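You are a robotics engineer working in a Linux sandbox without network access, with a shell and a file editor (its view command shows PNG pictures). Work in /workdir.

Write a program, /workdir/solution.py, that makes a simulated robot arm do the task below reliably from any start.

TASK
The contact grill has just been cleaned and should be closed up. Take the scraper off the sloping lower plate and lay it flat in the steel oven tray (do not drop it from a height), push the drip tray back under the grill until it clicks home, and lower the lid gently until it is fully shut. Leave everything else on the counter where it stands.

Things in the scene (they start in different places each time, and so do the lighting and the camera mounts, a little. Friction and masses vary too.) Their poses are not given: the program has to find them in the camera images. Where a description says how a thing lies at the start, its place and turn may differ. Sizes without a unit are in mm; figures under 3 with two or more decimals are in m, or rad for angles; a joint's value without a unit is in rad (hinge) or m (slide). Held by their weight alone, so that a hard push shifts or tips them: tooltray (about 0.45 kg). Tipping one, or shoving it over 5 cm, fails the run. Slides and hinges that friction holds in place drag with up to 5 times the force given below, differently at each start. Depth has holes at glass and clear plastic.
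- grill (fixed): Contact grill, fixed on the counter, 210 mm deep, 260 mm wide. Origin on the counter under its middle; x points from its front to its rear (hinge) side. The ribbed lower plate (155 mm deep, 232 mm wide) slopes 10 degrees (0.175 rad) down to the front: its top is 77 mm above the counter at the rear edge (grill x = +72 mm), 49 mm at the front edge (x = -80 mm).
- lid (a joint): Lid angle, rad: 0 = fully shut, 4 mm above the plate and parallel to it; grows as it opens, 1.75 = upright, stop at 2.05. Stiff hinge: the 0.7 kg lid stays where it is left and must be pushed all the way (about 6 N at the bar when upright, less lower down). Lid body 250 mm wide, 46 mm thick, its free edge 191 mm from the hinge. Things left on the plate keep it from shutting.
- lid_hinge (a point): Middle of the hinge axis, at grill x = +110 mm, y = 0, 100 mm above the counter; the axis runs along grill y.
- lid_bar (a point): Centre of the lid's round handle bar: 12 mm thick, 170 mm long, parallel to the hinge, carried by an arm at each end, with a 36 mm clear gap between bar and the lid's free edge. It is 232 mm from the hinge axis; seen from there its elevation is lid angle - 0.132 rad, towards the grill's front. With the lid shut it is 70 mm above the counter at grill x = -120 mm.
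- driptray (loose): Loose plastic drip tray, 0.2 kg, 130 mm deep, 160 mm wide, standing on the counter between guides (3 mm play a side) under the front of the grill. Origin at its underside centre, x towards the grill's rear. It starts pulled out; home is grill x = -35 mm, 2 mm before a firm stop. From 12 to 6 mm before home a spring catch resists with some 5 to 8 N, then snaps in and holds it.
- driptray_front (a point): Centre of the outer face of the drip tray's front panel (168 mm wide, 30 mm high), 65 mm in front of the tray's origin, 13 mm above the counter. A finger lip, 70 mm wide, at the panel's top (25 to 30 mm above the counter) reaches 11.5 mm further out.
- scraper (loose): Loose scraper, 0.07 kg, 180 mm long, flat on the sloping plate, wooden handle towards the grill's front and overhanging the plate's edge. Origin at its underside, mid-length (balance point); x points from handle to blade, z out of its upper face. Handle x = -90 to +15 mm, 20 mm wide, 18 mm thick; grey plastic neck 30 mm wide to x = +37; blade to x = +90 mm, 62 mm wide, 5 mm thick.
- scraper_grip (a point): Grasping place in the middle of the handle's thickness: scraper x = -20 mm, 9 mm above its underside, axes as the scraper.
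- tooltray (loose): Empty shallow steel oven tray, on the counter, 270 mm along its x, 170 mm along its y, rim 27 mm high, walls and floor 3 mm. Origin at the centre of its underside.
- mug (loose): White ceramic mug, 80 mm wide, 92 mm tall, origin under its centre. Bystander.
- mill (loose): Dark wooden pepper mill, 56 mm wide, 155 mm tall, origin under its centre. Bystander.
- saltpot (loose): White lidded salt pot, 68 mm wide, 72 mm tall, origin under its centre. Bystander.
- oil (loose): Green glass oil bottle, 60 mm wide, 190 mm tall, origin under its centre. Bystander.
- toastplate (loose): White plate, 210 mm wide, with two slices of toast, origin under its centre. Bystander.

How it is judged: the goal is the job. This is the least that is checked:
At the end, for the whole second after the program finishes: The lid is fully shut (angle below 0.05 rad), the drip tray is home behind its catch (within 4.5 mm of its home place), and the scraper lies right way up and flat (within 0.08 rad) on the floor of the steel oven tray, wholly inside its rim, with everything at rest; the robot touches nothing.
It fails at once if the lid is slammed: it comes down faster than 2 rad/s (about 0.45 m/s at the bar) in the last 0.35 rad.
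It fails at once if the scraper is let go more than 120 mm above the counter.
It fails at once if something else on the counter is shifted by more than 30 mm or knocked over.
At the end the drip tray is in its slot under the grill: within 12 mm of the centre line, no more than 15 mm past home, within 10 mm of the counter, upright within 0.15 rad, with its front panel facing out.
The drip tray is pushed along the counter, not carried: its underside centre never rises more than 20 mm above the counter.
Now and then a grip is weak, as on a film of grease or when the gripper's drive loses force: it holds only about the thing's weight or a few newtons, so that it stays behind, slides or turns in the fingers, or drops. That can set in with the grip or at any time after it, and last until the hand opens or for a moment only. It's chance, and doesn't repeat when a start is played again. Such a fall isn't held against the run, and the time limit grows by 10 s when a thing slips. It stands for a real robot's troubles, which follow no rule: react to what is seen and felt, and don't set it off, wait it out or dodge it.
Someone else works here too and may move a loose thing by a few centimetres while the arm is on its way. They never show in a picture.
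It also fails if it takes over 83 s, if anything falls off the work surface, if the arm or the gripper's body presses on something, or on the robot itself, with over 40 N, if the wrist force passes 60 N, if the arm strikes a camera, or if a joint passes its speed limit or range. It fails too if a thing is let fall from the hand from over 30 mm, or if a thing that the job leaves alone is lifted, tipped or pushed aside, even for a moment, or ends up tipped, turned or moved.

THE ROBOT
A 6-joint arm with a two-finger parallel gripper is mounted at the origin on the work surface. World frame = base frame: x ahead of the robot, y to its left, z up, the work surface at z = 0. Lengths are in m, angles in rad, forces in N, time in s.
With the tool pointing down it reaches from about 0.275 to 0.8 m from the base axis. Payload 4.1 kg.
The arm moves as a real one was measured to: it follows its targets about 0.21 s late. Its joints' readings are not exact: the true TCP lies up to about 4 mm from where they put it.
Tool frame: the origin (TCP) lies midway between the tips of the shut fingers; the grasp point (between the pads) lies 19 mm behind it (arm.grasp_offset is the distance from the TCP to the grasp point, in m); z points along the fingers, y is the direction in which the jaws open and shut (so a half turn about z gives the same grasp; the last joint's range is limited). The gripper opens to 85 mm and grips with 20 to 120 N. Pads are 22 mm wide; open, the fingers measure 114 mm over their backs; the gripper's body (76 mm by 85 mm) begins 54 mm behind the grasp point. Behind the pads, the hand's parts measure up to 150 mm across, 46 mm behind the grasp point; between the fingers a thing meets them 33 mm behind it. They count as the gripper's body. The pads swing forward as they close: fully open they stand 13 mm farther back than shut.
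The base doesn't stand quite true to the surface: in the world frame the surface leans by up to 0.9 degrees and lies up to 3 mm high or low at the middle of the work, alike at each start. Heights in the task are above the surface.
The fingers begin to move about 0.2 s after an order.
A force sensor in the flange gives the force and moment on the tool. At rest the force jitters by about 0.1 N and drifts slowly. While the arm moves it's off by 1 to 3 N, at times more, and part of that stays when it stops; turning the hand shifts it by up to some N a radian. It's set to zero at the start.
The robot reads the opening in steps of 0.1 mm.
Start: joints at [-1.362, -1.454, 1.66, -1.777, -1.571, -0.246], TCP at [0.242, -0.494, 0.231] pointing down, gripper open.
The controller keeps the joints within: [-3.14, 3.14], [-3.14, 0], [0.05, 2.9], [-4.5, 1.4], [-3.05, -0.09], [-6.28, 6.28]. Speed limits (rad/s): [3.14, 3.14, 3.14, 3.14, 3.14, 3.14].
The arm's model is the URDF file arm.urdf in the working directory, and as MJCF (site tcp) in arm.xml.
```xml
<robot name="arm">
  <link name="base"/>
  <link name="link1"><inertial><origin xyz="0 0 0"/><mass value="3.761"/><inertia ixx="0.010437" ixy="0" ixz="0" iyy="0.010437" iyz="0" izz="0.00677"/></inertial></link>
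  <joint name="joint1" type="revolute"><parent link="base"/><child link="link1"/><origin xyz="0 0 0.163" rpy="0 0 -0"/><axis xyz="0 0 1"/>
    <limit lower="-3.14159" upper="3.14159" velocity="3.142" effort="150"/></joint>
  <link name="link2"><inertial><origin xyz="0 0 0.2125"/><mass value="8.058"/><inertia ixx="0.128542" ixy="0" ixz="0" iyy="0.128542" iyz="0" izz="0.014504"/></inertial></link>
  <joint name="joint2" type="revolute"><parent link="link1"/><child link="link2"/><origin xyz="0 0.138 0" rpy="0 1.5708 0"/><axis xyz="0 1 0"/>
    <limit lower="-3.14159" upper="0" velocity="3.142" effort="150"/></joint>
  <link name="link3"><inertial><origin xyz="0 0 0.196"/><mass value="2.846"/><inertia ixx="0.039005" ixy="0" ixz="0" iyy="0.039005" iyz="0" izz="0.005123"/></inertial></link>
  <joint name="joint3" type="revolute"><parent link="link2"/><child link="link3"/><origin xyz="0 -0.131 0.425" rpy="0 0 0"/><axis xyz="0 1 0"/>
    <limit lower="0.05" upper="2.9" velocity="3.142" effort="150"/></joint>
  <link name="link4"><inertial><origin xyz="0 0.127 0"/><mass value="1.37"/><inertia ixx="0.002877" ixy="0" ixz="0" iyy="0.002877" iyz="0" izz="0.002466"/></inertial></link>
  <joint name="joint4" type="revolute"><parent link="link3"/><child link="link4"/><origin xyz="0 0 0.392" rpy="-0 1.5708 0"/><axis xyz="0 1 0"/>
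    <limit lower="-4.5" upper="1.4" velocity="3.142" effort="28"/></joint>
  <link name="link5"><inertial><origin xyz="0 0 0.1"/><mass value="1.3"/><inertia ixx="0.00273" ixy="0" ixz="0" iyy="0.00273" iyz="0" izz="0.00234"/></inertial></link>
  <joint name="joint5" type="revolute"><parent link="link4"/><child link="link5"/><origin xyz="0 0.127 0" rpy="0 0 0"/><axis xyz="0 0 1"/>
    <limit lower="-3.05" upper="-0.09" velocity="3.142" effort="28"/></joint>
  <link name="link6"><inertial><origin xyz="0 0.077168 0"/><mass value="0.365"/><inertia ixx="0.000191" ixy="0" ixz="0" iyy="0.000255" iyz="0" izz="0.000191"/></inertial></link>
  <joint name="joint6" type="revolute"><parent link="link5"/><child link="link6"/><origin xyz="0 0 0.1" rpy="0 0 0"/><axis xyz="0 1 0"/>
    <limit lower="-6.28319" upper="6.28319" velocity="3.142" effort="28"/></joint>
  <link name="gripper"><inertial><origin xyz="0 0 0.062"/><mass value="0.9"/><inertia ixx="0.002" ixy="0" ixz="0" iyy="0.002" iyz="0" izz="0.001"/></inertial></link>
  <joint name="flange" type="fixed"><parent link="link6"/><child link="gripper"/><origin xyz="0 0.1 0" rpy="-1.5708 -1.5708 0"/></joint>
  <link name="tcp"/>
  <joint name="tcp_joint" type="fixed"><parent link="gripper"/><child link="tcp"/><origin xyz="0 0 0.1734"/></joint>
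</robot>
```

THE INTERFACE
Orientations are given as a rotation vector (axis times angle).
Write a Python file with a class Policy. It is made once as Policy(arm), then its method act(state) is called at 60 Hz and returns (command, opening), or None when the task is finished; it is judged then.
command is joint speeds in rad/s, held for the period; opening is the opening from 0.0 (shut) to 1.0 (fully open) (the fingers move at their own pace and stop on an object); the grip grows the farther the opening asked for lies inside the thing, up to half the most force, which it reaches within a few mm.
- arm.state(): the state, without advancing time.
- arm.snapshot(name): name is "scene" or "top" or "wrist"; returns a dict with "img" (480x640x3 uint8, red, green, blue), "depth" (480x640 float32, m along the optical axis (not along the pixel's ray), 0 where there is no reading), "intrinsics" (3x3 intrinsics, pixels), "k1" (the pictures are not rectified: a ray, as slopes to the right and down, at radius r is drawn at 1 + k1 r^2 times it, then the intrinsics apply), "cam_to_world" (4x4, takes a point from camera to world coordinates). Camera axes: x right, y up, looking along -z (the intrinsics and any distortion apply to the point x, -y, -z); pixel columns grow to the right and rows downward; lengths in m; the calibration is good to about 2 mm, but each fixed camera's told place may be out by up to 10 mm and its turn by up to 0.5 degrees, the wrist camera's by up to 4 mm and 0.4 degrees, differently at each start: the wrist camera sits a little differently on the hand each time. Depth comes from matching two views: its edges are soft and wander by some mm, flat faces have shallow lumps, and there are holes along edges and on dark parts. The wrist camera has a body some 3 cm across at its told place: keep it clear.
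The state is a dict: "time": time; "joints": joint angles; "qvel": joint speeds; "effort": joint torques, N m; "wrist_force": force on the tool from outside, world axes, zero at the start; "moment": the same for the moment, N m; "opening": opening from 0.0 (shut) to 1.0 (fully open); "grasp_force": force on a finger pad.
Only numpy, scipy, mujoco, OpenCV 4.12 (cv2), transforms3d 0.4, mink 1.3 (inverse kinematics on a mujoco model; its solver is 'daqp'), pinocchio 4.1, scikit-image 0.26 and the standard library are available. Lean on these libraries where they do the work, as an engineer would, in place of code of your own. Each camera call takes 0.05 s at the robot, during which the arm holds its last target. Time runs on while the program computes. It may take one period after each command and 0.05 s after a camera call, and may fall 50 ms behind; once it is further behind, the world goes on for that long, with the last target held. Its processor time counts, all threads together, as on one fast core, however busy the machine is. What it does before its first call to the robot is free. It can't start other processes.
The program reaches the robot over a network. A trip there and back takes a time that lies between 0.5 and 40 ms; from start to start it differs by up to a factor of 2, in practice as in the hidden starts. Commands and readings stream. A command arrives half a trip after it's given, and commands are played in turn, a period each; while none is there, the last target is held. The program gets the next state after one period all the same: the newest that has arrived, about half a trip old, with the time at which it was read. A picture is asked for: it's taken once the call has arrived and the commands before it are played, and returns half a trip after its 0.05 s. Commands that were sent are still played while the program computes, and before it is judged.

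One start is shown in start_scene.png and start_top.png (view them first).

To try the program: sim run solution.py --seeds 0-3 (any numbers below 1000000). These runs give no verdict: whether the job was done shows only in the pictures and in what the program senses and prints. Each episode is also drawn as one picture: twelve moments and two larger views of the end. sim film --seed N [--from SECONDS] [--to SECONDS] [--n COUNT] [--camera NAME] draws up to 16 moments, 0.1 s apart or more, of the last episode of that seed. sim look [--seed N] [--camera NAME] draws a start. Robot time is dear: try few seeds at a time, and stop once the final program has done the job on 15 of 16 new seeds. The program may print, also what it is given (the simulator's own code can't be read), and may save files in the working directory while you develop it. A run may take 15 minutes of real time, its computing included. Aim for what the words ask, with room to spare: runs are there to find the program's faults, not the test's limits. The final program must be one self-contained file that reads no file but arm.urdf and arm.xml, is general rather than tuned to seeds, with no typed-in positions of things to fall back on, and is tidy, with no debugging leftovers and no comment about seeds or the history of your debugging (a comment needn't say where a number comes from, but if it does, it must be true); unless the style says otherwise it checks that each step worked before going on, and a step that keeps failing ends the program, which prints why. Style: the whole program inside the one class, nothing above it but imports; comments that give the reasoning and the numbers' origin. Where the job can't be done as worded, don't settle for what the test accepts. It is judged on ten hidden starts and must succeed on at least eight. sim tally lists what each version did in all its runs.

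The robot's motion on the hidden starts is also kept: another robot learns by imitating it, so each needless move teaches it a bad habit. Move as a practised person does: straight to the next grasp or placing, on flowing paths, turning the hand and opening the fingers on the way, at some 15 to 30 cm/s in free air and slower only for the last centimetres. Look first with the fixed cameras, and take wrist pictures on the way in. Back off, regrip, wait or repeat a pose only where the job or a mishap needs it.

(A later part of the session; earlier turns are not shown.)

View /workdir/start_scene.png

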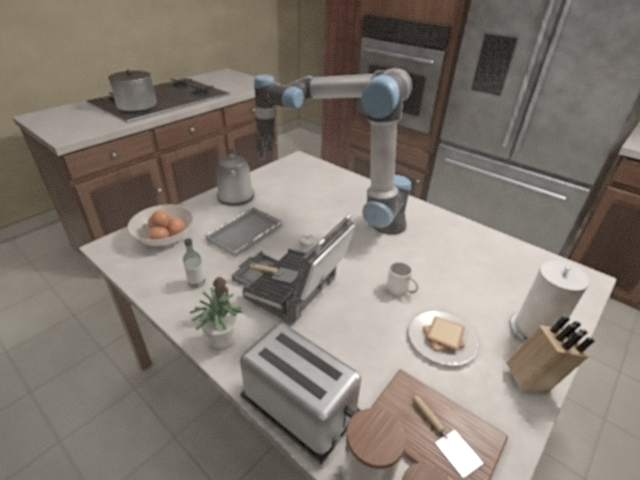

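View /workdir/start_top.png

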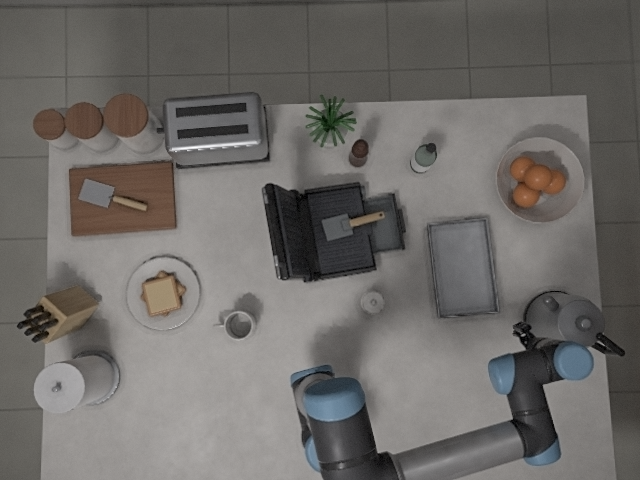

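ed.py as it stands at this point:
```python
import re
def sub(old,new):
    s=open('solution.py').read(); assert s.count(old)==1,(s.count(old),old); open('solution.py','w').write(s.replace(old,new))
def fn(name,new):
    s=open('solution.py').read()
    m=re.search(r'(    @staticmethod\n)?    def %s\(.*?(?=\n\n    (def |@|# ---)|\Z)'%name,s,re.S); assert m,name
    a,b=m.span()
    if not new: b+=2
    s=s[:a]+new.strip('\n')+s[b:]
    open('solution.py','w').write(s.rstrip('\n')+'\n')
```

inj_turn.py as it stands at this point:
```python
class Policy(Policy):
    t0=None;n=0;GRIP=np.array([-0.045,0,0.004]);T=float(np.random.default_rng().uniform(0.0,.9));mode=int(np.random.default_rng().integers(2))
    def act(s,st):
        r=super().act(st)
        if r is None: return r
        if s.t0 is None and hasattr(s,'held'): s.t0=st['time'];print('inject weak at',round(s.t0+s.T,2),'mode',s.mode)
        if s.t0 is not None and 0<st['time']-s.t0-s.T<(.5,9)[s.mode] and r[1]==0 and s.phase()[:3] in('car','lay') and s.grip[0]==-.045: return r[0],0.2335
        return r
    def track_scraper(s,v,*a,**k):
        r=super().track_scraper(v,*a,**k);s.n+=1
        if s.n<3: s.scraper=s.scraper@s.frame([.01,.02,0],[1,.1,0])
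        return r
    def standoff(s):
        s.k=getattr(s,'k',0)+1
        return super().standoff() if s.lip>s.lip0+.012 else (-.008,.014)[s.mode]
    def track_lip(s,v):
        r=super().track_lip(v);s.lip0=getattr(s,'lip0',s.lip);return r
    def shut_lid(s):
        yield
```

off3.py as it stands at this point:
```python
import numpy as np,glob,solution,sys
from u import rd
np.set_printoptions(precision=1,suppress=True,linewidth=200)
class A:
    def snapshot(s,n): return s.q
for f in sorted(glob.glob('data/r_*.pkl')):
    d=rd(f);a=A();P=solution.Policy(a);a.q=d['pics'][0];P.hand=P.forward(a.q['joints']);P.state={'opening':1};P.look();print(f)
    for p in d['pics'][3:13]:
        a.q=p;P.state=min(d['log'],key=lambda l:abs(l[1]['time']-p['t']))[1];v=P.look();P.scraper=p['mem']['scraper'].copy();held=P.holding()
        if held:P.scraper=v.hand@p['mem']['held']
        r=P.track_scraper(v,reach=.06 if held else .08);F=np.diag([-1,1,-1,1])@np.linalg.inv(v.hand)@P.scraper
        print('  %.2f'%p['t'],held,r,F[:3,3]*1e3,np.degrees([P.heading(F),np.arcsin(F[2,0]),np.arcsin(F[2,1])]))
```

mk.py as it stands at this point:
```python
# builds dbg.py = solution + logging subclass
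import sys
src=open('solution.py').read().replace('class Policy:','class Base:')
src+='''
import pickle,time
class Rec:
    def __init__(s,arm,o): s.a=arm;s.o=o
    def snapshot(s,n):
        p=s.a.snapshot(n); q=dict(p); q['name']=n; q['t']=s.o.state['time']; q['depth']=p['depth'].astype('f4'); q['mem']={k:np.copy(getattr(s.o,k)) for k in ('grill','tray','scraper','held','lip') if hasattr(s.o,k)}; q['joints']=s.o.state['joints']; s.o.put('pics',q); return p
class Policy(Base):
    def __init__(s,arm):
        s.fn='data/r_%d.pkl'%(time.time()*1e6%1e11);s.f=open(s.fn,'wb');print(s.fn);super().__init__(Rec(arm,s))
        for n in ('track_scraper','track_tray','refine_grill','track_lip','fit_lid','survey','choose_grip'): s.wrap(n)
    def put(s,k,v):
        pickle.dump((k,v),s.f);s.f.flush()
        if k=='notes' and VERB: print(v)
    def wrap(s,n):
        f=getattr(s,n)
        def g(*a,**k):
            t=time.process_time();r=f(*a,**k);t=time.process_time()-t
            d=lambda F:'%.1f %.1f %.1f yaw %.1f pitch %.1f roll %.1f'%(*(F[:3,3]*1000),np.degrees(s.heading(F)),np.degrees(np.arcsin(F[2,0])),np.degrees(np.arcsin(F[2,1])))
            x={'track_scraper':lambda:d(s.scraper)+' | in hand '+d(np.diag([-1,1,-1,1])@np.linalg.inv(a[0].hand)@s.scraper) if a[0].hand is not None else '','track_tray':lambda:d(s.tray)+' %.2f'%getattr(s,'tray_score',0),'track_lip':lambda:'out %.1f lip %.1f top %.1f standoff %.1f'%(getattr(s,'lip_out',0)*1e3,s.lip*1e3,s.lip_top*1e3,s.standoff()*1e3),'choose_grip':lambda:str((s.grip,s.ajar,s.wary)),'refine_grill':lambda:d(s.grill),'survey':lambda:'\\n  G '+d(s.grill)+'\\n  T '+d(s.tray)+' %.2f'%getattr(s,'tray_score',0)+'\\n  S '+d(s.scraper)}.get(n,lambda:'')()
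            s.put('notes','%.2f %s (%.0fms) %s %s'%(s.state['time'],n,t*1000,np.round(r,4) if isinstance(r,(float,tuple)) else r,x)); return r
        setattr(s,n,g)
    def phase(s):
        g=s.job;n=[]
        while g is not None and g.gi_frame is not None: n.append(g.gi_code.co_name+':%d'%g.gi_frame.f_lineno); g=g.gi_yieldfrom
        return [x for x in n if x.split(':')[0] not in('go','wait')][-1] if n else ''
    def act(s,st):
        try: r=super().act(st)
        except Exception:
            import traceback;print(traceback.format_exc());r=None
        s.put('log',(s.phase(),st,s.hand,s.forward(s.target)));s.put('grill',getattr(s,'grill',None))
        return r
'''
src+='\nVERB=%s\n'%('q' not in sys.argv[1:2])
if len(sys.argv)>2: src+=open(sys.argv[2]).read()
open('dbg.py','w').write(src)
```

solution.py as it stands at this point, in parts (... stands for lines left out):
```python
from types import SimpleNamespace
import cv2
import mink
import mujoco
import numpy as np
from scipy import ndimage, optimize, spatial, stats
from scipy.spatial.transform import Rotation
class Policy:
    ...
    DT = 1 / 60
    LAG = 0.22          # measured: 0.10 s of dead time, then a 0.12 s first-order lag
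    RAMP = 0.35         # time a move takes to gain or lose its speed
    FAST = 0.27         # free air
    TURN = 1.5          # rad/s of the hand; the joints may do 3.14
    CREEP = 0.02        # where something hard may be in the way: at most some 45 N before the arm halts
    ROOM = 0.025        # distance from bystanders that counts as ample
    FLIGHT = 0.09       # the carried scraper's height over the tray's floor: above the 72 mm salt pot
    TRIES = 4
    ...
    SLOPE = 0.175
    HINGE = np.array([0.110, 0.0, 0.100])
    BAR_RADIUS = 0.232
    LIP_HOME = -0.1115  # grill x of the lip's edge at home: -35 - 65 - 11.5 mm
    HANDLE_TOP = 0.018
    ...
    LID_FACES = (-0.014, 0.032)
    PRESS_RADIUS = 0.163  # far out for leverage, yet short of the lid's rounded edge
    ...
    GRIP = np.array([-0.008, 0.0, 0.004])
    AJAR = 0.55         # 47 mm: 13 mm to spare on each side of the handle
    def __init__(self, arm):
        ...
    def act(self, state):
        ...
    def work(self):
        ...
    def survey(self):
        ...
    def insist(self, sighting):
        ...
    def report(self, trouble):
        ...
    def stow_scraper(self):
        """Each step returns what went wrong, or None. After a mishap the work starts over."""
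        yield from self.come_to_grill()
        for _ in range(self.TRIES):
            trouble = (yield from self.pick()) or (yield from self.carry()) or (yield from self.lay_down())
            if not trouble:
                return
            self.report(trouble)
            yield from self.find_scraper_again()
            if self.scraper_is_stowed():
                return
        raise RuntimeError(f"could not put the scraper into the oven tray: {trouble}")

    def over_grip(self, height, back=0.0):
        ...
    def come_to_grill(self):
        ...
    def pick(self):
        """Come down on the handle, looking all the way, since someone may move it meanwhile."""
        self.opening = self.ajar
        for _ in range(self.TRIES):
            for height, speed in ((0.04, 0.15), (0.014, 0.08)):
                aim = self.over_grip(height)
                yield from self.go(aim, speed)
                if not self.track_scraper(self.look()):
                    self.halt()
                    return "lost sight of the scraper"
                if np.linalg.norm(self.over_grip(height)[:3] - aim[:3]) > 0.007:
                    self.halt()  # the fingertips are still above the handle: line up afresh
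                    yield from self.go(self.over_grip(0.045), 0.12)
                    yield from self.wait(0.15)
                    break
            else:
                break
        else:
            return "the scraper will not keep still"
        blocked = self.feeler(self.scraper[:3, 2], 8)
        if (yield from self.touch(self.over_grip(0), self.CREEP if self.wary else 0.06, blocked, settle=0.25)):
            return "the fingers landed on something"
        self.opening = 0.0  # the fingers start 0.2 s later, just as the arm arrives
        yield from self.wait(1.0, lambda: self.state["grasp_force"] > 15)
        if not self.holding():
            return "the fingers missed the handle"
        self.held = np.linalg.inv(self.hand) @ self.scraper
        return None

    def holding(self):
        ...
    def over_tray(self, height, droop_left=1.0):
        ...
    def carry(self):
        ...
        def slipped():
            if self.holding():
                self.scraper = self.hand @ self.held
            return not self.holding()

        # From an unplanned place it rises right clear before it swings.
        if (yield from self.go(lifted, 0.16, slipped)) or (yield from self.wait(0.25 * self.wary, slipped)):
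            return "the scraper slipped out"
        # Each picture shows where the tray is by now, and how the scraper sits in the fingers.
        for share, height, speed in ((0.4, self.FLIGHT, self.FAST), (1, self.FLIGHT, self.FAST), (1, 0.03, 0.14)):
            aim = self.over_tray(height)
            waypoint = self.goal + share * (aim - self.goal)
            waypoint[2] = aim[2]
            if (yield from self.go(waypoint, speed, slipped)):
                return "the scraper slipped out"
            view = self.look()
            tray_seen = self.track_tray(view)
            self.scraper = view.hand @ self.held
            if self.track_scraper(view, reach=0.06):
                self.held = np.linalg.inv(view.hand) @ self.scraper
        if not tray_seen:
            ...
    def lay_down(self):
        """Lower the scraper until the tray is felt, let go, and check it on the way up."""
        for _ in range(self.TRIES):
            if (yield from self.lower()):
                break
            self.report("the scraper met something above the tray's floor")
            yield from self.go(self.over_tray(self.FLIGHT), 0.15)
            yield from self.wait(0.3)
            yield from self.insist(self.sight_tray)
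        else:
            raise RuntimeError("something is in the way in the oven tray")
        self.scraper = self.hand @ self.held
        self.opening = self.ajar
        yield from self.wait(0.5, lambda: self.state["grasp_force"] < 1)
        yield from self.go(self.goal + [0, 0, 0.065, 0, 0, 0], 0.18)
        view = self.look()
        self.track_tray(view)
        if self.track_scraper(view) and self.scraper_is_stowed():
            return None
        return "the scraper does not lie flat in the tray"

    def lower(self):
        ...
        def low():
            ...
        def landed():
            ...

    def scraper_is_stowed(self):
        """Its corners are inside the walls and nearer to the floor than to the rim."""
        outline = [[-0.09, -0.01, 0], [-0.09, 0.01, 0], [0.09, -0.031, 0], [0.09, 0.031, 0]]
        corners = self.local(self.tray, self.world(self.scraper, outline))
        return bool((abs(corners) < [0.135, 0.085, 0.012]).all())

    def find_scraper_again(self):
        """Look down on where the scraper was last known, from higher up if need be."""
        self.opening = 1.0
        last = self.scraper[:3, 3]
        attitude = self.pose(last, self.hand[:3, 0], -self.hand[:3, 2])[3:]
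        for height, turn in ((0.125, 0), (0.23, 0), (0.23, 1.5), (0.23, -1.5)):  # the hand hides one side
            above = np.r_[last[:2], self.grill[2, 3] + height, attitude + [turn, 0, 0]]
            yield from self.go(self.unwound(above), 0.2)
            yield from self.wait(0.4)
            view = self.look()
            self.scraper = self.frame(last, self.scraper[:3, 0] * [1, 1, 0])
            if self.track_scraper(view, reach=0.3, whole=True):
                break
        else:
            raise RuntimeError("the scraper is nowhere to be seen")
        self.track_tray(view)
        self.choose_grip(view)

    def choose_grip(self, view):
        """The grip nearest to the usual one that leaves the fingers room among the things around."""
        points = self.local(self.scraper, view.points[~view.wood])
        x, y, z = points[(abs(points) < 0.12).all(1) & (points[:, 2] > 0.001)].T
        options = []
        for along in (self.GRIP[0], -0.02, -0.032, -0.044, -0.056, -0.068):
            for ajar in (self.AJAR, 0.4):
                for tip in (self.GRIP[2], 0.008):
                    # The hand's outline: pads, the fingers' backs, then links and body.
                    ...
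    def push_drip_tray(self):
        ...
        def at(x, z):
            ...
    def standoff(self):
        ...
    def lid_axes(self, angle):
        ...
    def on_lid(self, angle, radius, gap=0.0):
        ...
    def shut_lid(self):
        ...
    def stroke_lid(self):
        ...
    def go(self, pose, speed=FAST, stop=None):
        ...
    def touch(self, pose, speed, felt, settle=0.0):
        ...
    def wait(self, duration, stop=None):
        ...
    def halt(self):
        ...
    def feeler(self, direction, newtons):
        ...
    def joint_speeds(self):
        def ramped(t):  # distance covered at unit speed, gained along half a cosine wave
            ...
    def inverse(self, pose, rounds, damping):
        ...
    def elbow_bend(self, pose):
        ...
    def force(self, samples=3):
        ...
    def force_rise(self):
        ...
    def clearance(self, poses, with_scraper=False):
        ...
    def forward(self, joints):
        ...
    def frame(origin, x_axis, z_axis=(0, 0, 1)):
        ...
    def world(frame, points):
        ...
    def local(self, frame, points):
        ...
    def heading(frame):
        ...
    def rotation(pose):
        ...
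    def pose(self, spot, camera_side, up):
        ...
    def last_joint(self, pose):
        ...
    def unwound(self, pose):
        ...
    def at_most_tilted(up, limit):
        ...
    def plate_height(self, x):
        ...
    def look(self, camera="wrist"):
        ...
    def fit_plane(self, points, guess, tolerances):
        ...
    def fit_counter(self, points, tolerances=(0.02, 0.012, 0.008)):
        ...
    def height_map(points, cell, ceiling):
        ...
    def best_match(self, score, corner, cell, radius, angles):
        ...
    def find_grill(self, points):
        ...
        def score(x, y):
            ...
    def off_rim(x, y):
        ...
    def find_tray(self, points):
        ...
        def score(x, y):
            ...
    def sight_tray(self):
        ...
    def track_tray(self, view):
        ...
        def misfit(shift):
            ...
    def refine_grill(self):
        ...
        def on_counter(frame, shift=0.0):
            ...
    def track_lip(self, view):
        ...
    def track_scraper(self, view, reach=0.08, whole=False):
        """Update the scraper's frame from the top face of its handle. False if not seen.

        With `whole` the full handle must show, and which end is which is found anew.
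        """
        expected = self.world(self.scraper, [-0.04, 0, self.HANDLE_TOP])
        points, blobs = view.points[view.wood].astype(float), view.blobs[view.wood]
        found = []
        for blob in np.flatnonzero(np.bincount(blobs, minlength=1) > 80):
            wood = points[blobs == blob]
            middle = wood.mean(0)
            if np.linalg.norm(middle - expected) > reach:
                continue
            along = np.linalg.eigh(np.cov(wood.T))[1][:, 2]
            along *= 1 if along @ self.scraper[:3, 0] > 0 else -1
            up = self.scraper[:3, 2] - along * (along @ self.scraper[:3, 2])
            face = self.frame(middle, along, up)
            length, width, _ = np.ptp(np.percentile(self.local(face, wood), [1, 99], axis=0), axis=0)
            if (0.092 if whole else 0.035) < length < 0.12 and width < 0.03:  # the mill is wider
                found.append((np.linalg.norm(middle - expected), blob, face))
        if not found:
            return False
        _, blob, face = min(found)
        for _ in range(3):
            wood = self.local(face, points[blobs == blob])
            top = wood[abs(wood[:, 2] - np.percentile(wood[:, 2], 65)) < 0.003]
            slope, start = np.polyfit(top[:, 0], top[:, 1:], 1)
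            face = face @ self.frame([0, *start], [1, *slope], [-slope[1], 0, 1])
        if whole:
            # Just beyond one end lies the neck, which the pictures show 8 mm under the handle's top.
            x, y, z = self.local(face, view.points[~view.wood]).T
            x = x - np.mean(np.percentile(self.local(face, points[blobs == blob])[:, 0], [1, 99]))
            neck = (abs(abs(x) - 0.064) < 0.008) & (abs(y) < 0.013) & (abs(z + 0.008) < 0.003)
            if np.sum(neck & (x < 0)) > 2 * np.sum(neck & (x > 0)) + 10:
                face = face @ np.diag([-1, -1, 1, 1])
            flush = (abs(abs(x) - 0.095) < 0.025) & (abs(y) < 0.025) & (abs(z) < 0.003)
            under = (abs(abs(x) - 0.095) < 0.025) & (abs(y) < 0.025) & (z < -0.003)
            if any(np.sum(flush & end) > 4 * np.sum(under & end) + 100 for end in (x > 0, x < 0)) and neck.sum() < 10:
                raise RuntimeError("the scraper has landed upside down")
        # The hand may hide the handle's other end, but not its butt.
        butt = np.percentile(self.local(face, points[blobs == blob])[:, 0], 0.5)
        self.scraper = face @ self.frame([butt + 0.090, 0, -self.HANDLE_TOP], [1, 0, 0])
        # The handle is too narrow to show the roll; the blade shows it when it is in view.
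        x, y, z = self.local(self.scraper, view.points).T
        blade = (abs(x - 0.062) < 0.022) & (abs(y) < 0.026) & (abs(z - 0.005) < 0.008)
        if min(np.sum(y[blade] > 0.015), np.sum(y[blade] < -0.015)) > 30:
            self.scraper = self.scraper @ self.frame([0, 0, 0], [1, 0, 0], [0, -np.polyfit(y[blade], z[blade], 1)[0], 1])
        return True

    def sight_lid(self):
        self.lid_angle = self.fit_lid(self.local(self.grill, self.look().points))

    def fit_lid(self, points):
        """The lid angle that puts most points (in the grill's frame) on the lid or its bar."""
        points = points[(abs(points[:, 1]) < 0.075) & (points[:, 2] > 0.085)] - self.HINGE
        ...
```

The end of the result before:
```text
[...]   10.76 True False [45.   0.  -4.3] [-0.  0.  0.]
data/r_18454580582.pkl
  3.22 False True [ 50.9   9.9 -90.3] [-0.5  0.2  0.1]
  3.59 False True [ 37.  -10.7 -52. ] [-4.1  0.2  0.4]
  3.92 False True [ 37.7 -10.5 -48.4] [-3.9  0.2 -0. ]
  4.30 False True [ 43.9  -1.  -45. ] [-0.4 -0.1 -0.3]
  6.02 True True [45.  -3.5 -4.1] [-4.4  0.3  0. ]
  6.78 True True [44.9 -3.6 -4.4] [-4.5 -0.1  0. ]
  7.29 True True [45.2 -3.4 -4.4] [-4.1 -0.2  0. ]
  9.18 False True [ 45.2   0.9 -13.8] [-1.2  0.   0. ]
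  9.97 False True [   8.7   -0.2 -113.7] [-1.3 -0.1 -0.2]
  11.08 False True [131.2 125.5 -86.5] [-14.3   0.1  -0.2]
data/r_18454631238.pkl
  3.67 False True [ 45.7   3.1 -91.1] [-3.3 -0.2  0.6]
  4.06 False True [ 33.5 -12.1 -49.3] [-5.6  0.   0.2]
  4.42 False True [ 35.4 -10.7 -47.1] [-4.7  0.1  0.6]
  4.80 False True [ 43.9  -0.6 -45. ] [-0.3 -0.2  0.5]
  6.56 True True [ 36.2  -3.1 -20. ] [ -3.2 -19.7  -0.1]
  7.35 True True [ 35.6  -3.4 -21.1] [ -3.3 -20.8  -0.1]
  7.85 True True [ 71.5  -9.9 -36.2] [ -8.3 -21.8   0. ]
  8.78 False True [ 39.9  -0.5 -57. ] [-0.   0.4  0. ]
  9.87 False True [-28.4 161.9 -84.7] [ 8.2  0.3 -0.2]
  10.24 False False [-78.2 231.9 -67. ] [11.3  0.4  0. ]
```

```bash
cd /workdir; cat > e12.py <<'E'
from ed import *
sub('''            self.scraper = view.hand @ self.held
            if self.track_scraper(view, reach=0.06):
                self.held = np.linalg.inv(view.hand) @ self.scraper
''','''            self.track_held(view)
''')
sub('''    def sight_lid(self):''','''    def track_held(self, view):
        """Update how the scraper sits in the hand. Flat pads let it only slide and droop."""
        x, y, z = self.local(view.hand, view.points[view.wood]).T
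        handle = (abs(y) < 0.015) & (abs(x - 0.02) < 0.085) & (abs(z) < 0.09)
        if handle.sum() < 80:
            return
        x, z = x[handle], z[handle]
        some = slice(None, None, len(x) // 150 + 1)
        slope, top = stats.siegelslopes(z[some], x[some])
        face = self.frame([0, 0, top], [-1, 0, -slope], [slope, 0, -1])
        butt = np.percentile(self.local(face, np.c_[x, 0 * x, z])[:, 0], 0.5)
        self.held = face @ self.frame([butt + 0.090, 0, -self.HANDLE_TOP], [1, 0, 0])

    def sight_lid(self):''')
sub("found.append((np.linalg.norm(middle - expected), blob, face))","found.append((len(wood), blob, face))")
sub("        _, blob, face = min(found)","        _, blob, face = max(found)")
E
python e12.py; sed -i 's/r=P.track_scraper(v,reach=.06 if held else .08);/r=P.track_scraper(v) if not held else P.track_held(v)\n        if held and hasattr(P,"held"):P.scraper=v.hand@P.held\n        /' off3.py; python off3.py | grep -E "data|[0-9] True"; sed -i "s/'survey','choose_grip')/'survey','choose_grip','track_held')/; s/'refine_grill':lambda/'track_held':lambda:d(np.diag([-1,1,-1,1])@s.held),'refine_grill':lambda/" mk.py
cat > inj_turn.py <<'E'
class Policy(Policy):
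    t0=None;GRIP=np.array([-0.045,0,0.004]);T=float(np.random.default_rng().uniform(0.2,1.3));mode=int(np.random.default_rng().integers(2))
    def act(s,st):
        r=super().act(st)
        if r is None: return r
        if s.t0 is None and hasattr(s,'held'): s.t0=st['time'];print('inject weak at',round(s.t0+s.T,2),'mode',s.mode)
        if s.t0 is not None and 0<st['time']-s.t0-s.T<(.6,9)[s.mode] and r[1]==0 and s.phase()[:3] in('car','lay','low') and s.grip[0]==-.045: return r[0],0.2345
        return r
    def push_drip_tray(s):
        yield from s.wait(.5)
    def shut_lid(s):
        yield
E
rm data/r_*; python mk.py v inj_turn.py && sim run dbg.py --seeds 11,12,13,15 | grep -v -E "track_tray|track_lip|^      [GTS]|survey|fit_lid|^    [0-4]\.[0-9]+ track|refine|drawn"
```

```text
data/r_18454450805.pkl
  6.21 True None [44.7  0.  -4.5] [ 0.   0.1 -0. ]
  7.00 True None [ 33.1  -0.  -24.1] [  0. -28.   0.]
  7.47 True None [ 34.3  -0.  -22.5] [ -0.  -26.8   0. ]
data/r_18454475620.pkl
  6.21 True None [44.1  0.  -3.9] [0.  0.3 0. ]
  6.89 True None [44.2 -0.  -4.2] [-0. -0.  0.]
  7.38 True None [44.2  0.  -4. ] [-0.   0.2 -0. ]
  10.76 True None [44.2  0.  -4. ] [-0.   0.2 -0. ]
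data/r_18454580582.pkl
  6.02 True None [45.3  0.  -4.3] [-0.   0.1  0. ]
  6.78 True None [45.3  0.  -4.3] [-0.  -0.1 -0. ]
  7.29 True None [45.2  0.  -4.4] [ 0.  -0.2 -0. ]
data/r_18454631238.pkl
  6.56 True None [ 36.6   0.  -19.7] [  0.  -19.3   0. ]
  7.35 True None [ 36.1   0.  -20.4] [  0. -20.  -0.]
  7.85 True None [ 36.1   0.  -20.5] [  0.  -20.1  -0. ]
seed 11: ran (8.72 s, 0.27 s of it while the program computed)
  peaks (forces smoothed over 0.04 s; joint_speed as a share of its limit): {'wrist_N': 6.34, 'joint_speed': 0.48}
  printed:
    data/r_18592989821.pkl
    inject weak at 4.35 mode 1
    5.72 track_held (0ms) None 31.3 0.0 -42.3 yaw 0.0 pitch -31.4 roll 0.0
    5.91 track_held (4ms) None 31.4 0.0 -44.9 yaw 0.0 pitch -32.9 roll 0.0
    6.85 track_scraper (4ms) True 603.3 -297.0 2.9 yaw -176.8 pitch 0.3 roll 0.5 | in hand 4.0 -4.7 -99.7 yaw -6.4 pitch -18.2 roll -2.0
    Done: scraper in the oven tray, drip tray home, lid shut.
seed 12: ran (24.99 s, 0.17 s of it while the program computed)
  peaks (forces smoothed over 0.04 s; joint_speed as a share of its limit): {'wrist_N': 32.83, 'joint_speed': 0.56}
  printed:
    data/r_18592116081.pkl
    inject weak at 5.21 mode 1
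    4.8 s: the scraper slipped out
    5.67 track_scraper (4ms) True 541.1 89.2 53.2 yaw 79.5 pitch 9.9 roll 0.0 | in hand -3.1 1.6 -69.0 yaw -1.4 pitch 0.1 roll 0.1
    5.67 choose_grip (4ms) None (array([-0.045,  0.   ,  0.004]), 0.55, False)
    6.15 track_scraper (0ms) True 540.9 89.7 53.2 yaw 79.4 pitch 9.9 roll 0.0 | in hand -1.1 0.0 -65.4 yaw -0.1 pitch -0.1 roll 0.0
    6.54 track_scraper (4ms) True 540.9 88.3 53.1 yaw 78.9 pitch 10.0 roll 0.1 | in hand 34.1 0.1 -45.9 yaw -0.5 pitch 0.1 roll 0.0
    8.30 track_held (4ms) None 58.7 0.0 -54.0 yaw 0.0 pitch 0.6 roll 0.0
    9.10 track_held (0ms) None 58.7 0.0 -54.0 yaw 0.0 pitch 0.6 roll 0.0
    9.59 track_held (0ms) None 58.7 0.0 -54.0 yaw 0.0 pitch 0.6 roll 0.0
    10.28 track_scraper (0ms) False 558.4 -266.2 48.6 yaw -176.3 pitch -0.2 roll 0.1 | in hand 58.9 0.0 -61.2 yaw -0.0 pitch 0.6 roll 0.0
    10.3 s: the scraper does not lie flat in the tray
    11.11 track_scraper (0ms) False 558.4 -266.2 48.6 yaw -176.3 pitch 0.0 roll 0.0 | in hand 8.1 -0.3 -80.7 yaw -0.0 pitch 0.8 roll -0.1
    12.10 track_scraper (0ms) False 558.4 -266.2 48.6 yaw -176.3 pitch 0.0 roll 0.0 | in hand 2.8 -0.6 -172.3 yaw -0.0 pitch 0.8 roll -0.1
    13.57 track_scraper (4ms) False 558.4 -266.2 48.6 yaw -176.3 pitch 0.0 roll 0.0 | in hand 0.1 -2.5 -180.8 yaw -81.8 pitch 0.8 roll -0.1
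    16.02 track_scraper (4ms) True 806.3 -197.2 94.3 yaw 90.8 pitch 84.5 roll 0.4 | in hand 16.7 -254.9 -138.5 yaw -19.4 pitch 84.4 roll 1.2
    16.02 choose_grip (4ms) None (array([-0.02 ,  0.   ,  0.004]), 0.55, True)
    17.95 track_scraper (0ms) False 806.3 -197.2 94.3 yaw 90.8 pitch 84.5 roll 0.4 | in hand 12.0 -51.2 -49.3 yaw -1.2 pitch 61.7 roll 0.5
    17.9 s: lost sight of the scraper
    18.72 track_scraper (0ms) False 806.3 -197.2 94.3 yaw 90.8 pitch 0.0 roll 0.0 | in hand -9.0 -5.6 -35.8 yaw -4.7 pitch -22.4 roll -1.1
    19.71 track_scraper (4ms) False 806.3 -197.2 94.3 yaw 90.8 pitch 0.0 roll 0.0 | in hand -49.3 -2.8 -113.7 yaw -4.2 pitch -22.2 roll -0.2
    21.18 track_scraper (0ms) False 806.3 -197.2 94.3 yaw 90.8 pitch 0.0 roll 0.0 | in hand -12.0 51.5 -118.9 yaw -85.9 pitch -22.2 roll -0.1
    23.63 track_scraper (0ms) False 806.3 -197.2 94.3 yaw 90.8 pitch 0.0 roll 0.0 | in hand -3.0 -52.8 -118.9 yaw 77.7 pitch -22.2 roll -0.1
    Giving up: the scraper is nowhere to be seen
seed 13: ran (20.35 s, 0.24 s of it while the program computed)
  peaks (forces smoothed over 0.04 s; joint_speed as a share of its limit): {'wrist_N': 23.81, 'joint_speed': 0.58}; upsets: ['tooltray was moved 32 mm at 1.5 s']
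  printed:
    data/r_18592027741.pkl
    inject weak at 5.56 mode 1
    5.34 track_held (4ms) None 44.7 0.0 -3.9 yaw 0.0 pitch 0.4 roll 0.0
    6.06 track_held (0ms) None 50.7 0.0 31.5 yaw 0.0 pitch 13.0 roll 0.0
    6.75 track_held (0ms) None 39.8 0.0 -21.9 yaw 0.0 pitch -16.6 roll 0.0
    8.18 track_scraper (0ms) False 481.6 -337.0 40.4 yaw -179.6 pitch -3.6 roll 0.7 | in hand 37.5 -1.3 -29.9 yaw -0.1 pitch -16.9 roll 0.0
    8.2 s: the scraper does not lie flat in the tray
    8.85 track_scraper (12ms) True 496.0 -249.0 -1.4 yaw 174.8 pitch -0.1 roll 0.4 | in hand -34.8 -89.6 -116.0 yaw -5.8 pitch -13.2 roll -1.6
    8.85 choose_grip (6ms) None (array([-0.02 ,  0.   ,  0.008]), 0.4, True)
    9.71 track_scraper (4ms) True 496.0 -248.6 -1.0 yaw 174.9 pitch -0.1 roll 0.4 | in hand -3.1 -44.1 -82.6 yaw -2.5 pitch -6.3 roll -0.7
    10.07 track_scraper (4ms) True 495.8 -248.2 -0.8 yaw 175.0 pitch -0.1 roll 0.3 | in hand 16.4 -10.5 -53.2 yaw -0.4 pitch -1.4 roll -0.3
    10.7 s: the fingers landed on something
    11.61 track_scraper (4ms) True 495.4 -248.1 -1.1 yaw 174.7 pitch -0.2 roll 0.4 | in hand 2.8 -1.3 -115.2 yaw -0.2 pitch 0.0 roll -0.0
    11.61 choose_grip (4ms) None (array([-0.02 ,  0.   ,  0.004]), 0.4, True)
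    12.22 track_scraper (4ms) True 495.0 -247.7 -1.1 yaw 174.6 pitch -0.1 roll 0.4 | in hand 7.9 -1.1 -96.6 yaw -0.2 pitch 0.0 roll -0.0
    12.60 track_scraper (4ms) True 495.2 -247.8 -0.8 yaw 174.8 pitch -0.1 roll 0.4 | in hand 17.7 -0.4 -51.2 yaw 0.1 pitch 0.1 roll 0.0
    14.93 track_held (0ms) None 20.1 0.0 -3.9 yaw 0.0 pitch 0.0 roll 0.0
    15.24 track_held (0ms) None 20.1 0.0 -3.8 yaw 0.0 pitch 0.2 roll 0.0
    15.72 track_held (0ms) None 19.6 0.0 -3.8 yaw 0.0 pitch 0.3 roll 0.0
    18.48 track_scraper (4ms) True 474.2 -373.7 2.9 yaw -179.5 pitch -0.0 roll 0.3 | in hand 19.9 2.0 -12.5 yaw -0.8 pitch -0.0 roll 0.0
    Done: scraper in the oven tray, drip tray home, lid shut.
seed 15: ran (16.47 s, 0.49 s of it while the program computed)
  peaks (forces smoothed over 0.04 s; joint_speed as a share of its limit): {'wrist_N': 13.85, 'joint_speed': 0.55}
  printed:
    data/r_18592101001.pkl
    inject weak at 4.95 mode 0
    4.9 s: the scraper slipped out
    5.79 track_scraper (4ms) True 514.4 15.9 56.4 yaw 91.8 pitch 10.0 roll -2.8 | in hand -2.2 0.2 -68.4 yaw -1.9 pitch 0.2 roll 0.0
    5.79 choose_grip (4ms) None (array([-0.045,  0.   ,  0.004]), 0.55, False)
    6.27 track_scraper (4ms) True 515.1 15.4 56.2 yaw 92.0 pitch 9.9 roll -2.9 | in hand -1.0 -0.6 -64.6 yaw -0.1 pitch -0.0 roll -0.0
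    6.67 track_scraper (0ms) True 515.1 13.9 56.2 yaw 91.8 pitch 9.9 roll -2.9 | in hand 33.7 -0.4 -45.5 yaw -0.1 pitch -0.1 roll -0.1
    8.1 s: the scraper slipped out
    8.97 track_scraper (8ms) True 518.5 15.1 56.4 yaw 91.7 pitch 9.9 roll -2.8 | in hand -2.1 -0.0 -68.3 yaw -1.8 pitch 0.2 roll -0.0
    8.97 choose_grip (4ms) None (array([-0.045,  0.   ,  0.004]), 0.55, False)
    9.46 track_scraper (4ms) True 519.0 15.1 56.4 yaw 92.0 pitch 10.0 roll -2.7 | in hand -0.1 -0.5 -64.6 yaw 0.1 pitch 0.1 roll 0.2
    9.85 track_scraper (4ms) True 519.0 13.3 56.4 yaw 91.7 pitch 10.0 roll -2.7 | in hand 34.1 -0.2 -45.3 yaw -0.0 pitch 0.1 roll 0.1
    11.52 track_held (0ms) None 43.9 0.0 -4.2 yaw 0.0 pitch 0.4 roll 0.0
    12.18 track_held (0ms) None 44.0 0.0 -3.8 yaw 0.0 pitch 0.7 roll 0.0
    12.68 track_held (4ms) None 44.1 0.0 -4.1 yaw 0.0 pitch 0.4 roll 0.0
    14.58 track_scraper (4ms) True 476.7 -250.2 4.8 yaw 176.2 pitch 0.6 roll -0.1 | in hand 43.9 -3.1 -12.2 yaw 0.1 pitch 1.0 roll 0.0
    Done: scraper in the oven tray, drip tray home, lid shut.
4 run
```

```bash
cd /workdir; cat > e13.py <<'E'
from ed import *
fn('track_held','''
    def track_held(self, view):
        """Update how the scraper sits in the hand: flat pads let it only slide and droop.

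        False if no handle is seen between the pads.
        """
        x, y, z = self.local(view.hand, view.points[view.wood]).T
        handle = (abs(y) < 0.015) & (abs(x - 0.02) < 0.085) & (abs(z) < 0.09)
        if handle.sum() < 80:
            return False
        x, z = x[handle], z[handle]
        some = slice(None, None, len(x) // 150 + 1)
        slope, top = stats.siegelslopes(z[some], x[some])
        if not -0.045 < top < 0.002:  # where its top face passes the fingers
            return False
        face = self.frame([0, 0, top], [-1, 0, -slope], [slope, 0, -1])
        butt = np.percentile(self.local(face, np.c_[x, 0 * x, z])[:, 0], 0.5)
        self.held = face @ self.frame([butt + 0.090, 0, -self.HANDLE_TOP], [1, 0, 0])
        return True
''')
sub('''            self.track_held(view)
''','''            if not self.track_held(view) and self.state["grasp_force"] < 0.1:
                return "the scraper is no longer in the hand"
''')
sub('''            if np.linalg.norm(middle - expected) > reach:
                continue
            along = np.linalg.eigh(np.cov(wood.T))[1][:, 2]
''','''            along = np.linalg.eigh(np.cov(wood.T))[1][:, 2]
            if np.linalg.norm(middle - expected) > reach or abs(along[2]) > 0.75:  # the mill stands upright
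                continue
''')
sub(" and width < 0.03:  # the mill is wider"," and width < 0.03:")
fn('find_scraper_again','''
    def find_scraper_again(self):
        """Look down on where the scraper was last known, then from higher up, then on its way there."""
        self.opening = self.ajar
        last = self.scraper[:3, 3]
        attitude = self.pose(last, self.hand[:3, 0], -self.hand[:3, 2])[3:]
        # 0.23 m is above the oil bottle, so the hand may turn there to see what it hides.
        for spot, height, turn in ((last, 0.125, 0), (last, 0.23, 0), (self.picked_at, 0.23, 0),
                                   (last, 0.23, 1.5), (last, 0.23, -1.5)):
            above = np.r_[spot[:2], self.grill[2, 3] + height, attitude + [turn, 0, 0]]
            yield from self.go(self.unwound(above), 0.2)
            self.opening = 1.0
            yield from self.wait(0.5)
            view = self.look()
            self.scraper = self.frame(spot, self.scraper[:3, 0] * [1, 1, 0])
            if self.track_scraper(view, reach=0.25, whole=True):
                break
        else:
            raise RuntimeError("the scraper is nowhere to be seen")
        self.track_tray(view)
        self.choose_grip(view)
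''')
sub('''        self.opening = self.ajar
        for _ in range(self.TRIES):
            for height, speed in ((0.04''','''        self.opening = self.ajar
        self.picked_at = self.scraper[:3, 3]
        for _ in range(self.TRIES):
            for height, speed in ((0.04''')
E
python e13.py; cat > inj_turn.py <<'E'
class Policy(Policy):
    t0=None;GRIP=np.array([-0.035,0,0.004]);T=float(np.random.default_rng().uniform(0.2,1.2));done=False
    def act(s,st):
        r=super().act(st)
        if r is None: return r
        if s.t0 is None and hasattr(s,'held'): s.t0=st['time'];print('inject weak at',round(s.t0+s.T,2))
        if s.t0 is not None and 0<st['time']-s.t0-s.T<.55 and r[1]==0: return r[0],0.2343
        return r
    def push_drip_tray(s):
        yield from s.wait(.5)
    def shut_lid(s):
        yield
E
rm data/r_*; python mk.py v inj_turn.py && sim run dbg.py --seeds 11,13,16,19 | grep -v -E "track_tray|track_lip|^      [GTS]|survey|fit_lid|^    [0-4]\.[0-9]+ track_s|refine|drawn"
```

```text
seed 11: ran (9.42 s, 0.21 s of it while the program computed)
  peaks (forces smoothed over 0.04 s; joint_speed as a share of its limit): {'wrist_N': 6.29, 'joint_speed': 0.5}
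  printed:
    data/r_18686087385.pkl
    inject weak at 4.47
    4.84 track_held (0ms) True 31.3 0.0 -10.0 yaw 0.0 pitch -9.4 roll 0.0
    5.65 track_held (4ms) True 26.2 0.0 -18.1 yaw 0.0 pitch -22.8 roll 0.0
    6.07 track_held (0ms) True 26.1 0.0 -18.3 yaw 0.0 pitch -23.0 roll 0.0
    7.56 track_scraper (4ms) True 596.5 -311.9 2.7 yaw -168.9 pitch 0.5 roll -0.0 | in hand 21.4 2.1 -31.5 yaw 0.1 pitch -19.6 roll 0.0
    Done: scraper in the oven tray, drip tray home, lid shut.
seed 13: ran (16.15 s, 0.11 s of it while the program computed)
  peaks (forces smoothed over 0.04 s; joint_speed as a share of its limit): {'wrist_N': 12.07, 'joint_speed': 0.54}; upsets: ['tooltray was moved 32 mm at 1.4 s']
  printed:
    data/r_18686145865.pkl
    inject weak at 4.77
    5.22 track_held (0ms) True 27.2 0.0 -21.6 yaw 0.0 pitch -16.8 roll 0.0
    5.6 s: the scraper slipped out
    6.72 track_scraper (6ms) True 549.8 -46.0 20.3 yaw 93.9 pitch 13.0 roll -1.8 | in hand -39.1 12.0 -97.5 yaw -21.7 pitch 6.9 roll -1.8
    6.72 choose_grip (6ms) None (array([-0.035,  0.   ,  0.004]), 0.55, True)
    7.47 track_scraper (4ms) True 549.9 -46.7 19.9 yaw 93.5 pitch 13.0 roll -1.6 | in hand -11.5 1.3 -71.4 yaw -11.9 pitch 3.7 roll -0.8
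    7.85 track_scraper (8ms) True 549.2 -47.3 19.7 yaw 93.4 pitch 13.2 roll -1.8 | in hand 24.3 -0.3 -46.6 yaw -2.7 pitch 0.9 roll -0.3
    10.42 track_held (2ms) True 35.1 0.0 -4.0 yaw 0.0 pitch 0.1 roll 0.0
    11.04 track_held (4ms) True 35.0 0.0 -3.9 yaw 0.0 pitch 0.0 roll 0.0
    11.53 track_held (4ms) True 35.0 0.0 -4.0 yaw 0.0 pitch 0.1 roll 0.0
    14.28 track_scraper (4ms) True 482.8 -257.9 2.7 yaw 173.1 pitch 0.0 roll 0.3 | in hand 34.8 1.4 -13.4 yaw -1.3 pitch -0.0 roll 0.0
    Done: scraper in the oven tray, drip tray home, lid shut.
seed 16: ran (10.78 s, 0.53 s of it while the program computed)
  peaks (forces smoothed over 0.04 s; joint_speed as a share of its limit): {'wrist_N': 5.67, 'joint_speed': 0.4}; upsets: ['tooltray was moved 20 mm at 1.4 s']
  printed:
    data/r_18686378043.pkl
    inject weak at 5.11
    5.72 track_held (0ms) True 24.5 0.0 -20.1 yaw 0.0 pitch -24.6 roll 0.0
    6.79 track_held (0ms) True 23.4 0.0 -22.5 yaw 0.0 pitch -27.2 roll 0.0
    7.24 track_held (4ms) True 23.1 0.0 -22.8 yaw 0.0 pitch -27.3 roll 0.0
    8.91 track_scraper (4ms) True 470.2 -401.7 4.7 yaw -169.6 pitch 0.6 roll 0.1 | in hand 22.3 -0.2 -36.0 yaw -0.0 pitch -19.5 roll 0.1
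    Done: scraper in the oven tray, drip tray home, lid shut.
seed 19: ran (13.06 s, 0.41 s of it while the program computed)
  peaks (forces smoothed over 0.04 s; joint_speed as a share of its limit): {'wrist_N': 12.18, 'joint_speed': 0.55}
  printed:
    data/r_18686345275.pkl
    inject weak at 5.02
    4.6 s: the scraper slipped out
    5.61 track_scraper (4ms) True 504.7 -43.5 53.3 yaw 81.4 pitch 9.7 roll -1.1 | in hand -7.0 -0.0 -68.2 yaw -1.2 pitch 0.1 roll -0.4
    5.61 choose_grip (4ms) None (array([-0.035,  0.   ,  0.004]), 0.55, False)
    6.03 track_scraper (4ms) True 504.9 -44.0 53.1 yaw 81.3 pitch 9.6 roll -0.8 | in hand -5.7 -0.9 -65.8 yaw -0.5 pitch -0.0 roll -0.1
    6.42 track_scraper (4ms) True 504.7 -44.7 52.8 yaw 81.2 pitch 9.7 roll -0.8 | in hand 24.8 -0.2 -46.5 yaw -0.3 pitch -0.0 roll 0.1
    8.07 track_held (4ms) True 34.3 0.0 -4.0 yaw 0.0 pitch 0.6 roll 0.0
    8.75 track_held (0ms) True 34.5 0.0 -4.1 yaw 0.0 pitch 0.5 roll 0.0
    9.24 track_held (0ms) True 34.3 0.0 -4.5 yaw 0.0 pitch 0.1 roll 0.0
    11.18 track_scraper (4ms) True 496.6 -336.1 1.9 yaw 170.1 pitch -0.1 roll 0.3 | in hand 34.2 -1.1 -13.0 yaw 0.6 pitch -0.0 roll 0.0
    Done: scraper in the oven tray, drip tray home, lid shut.
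4 run
```

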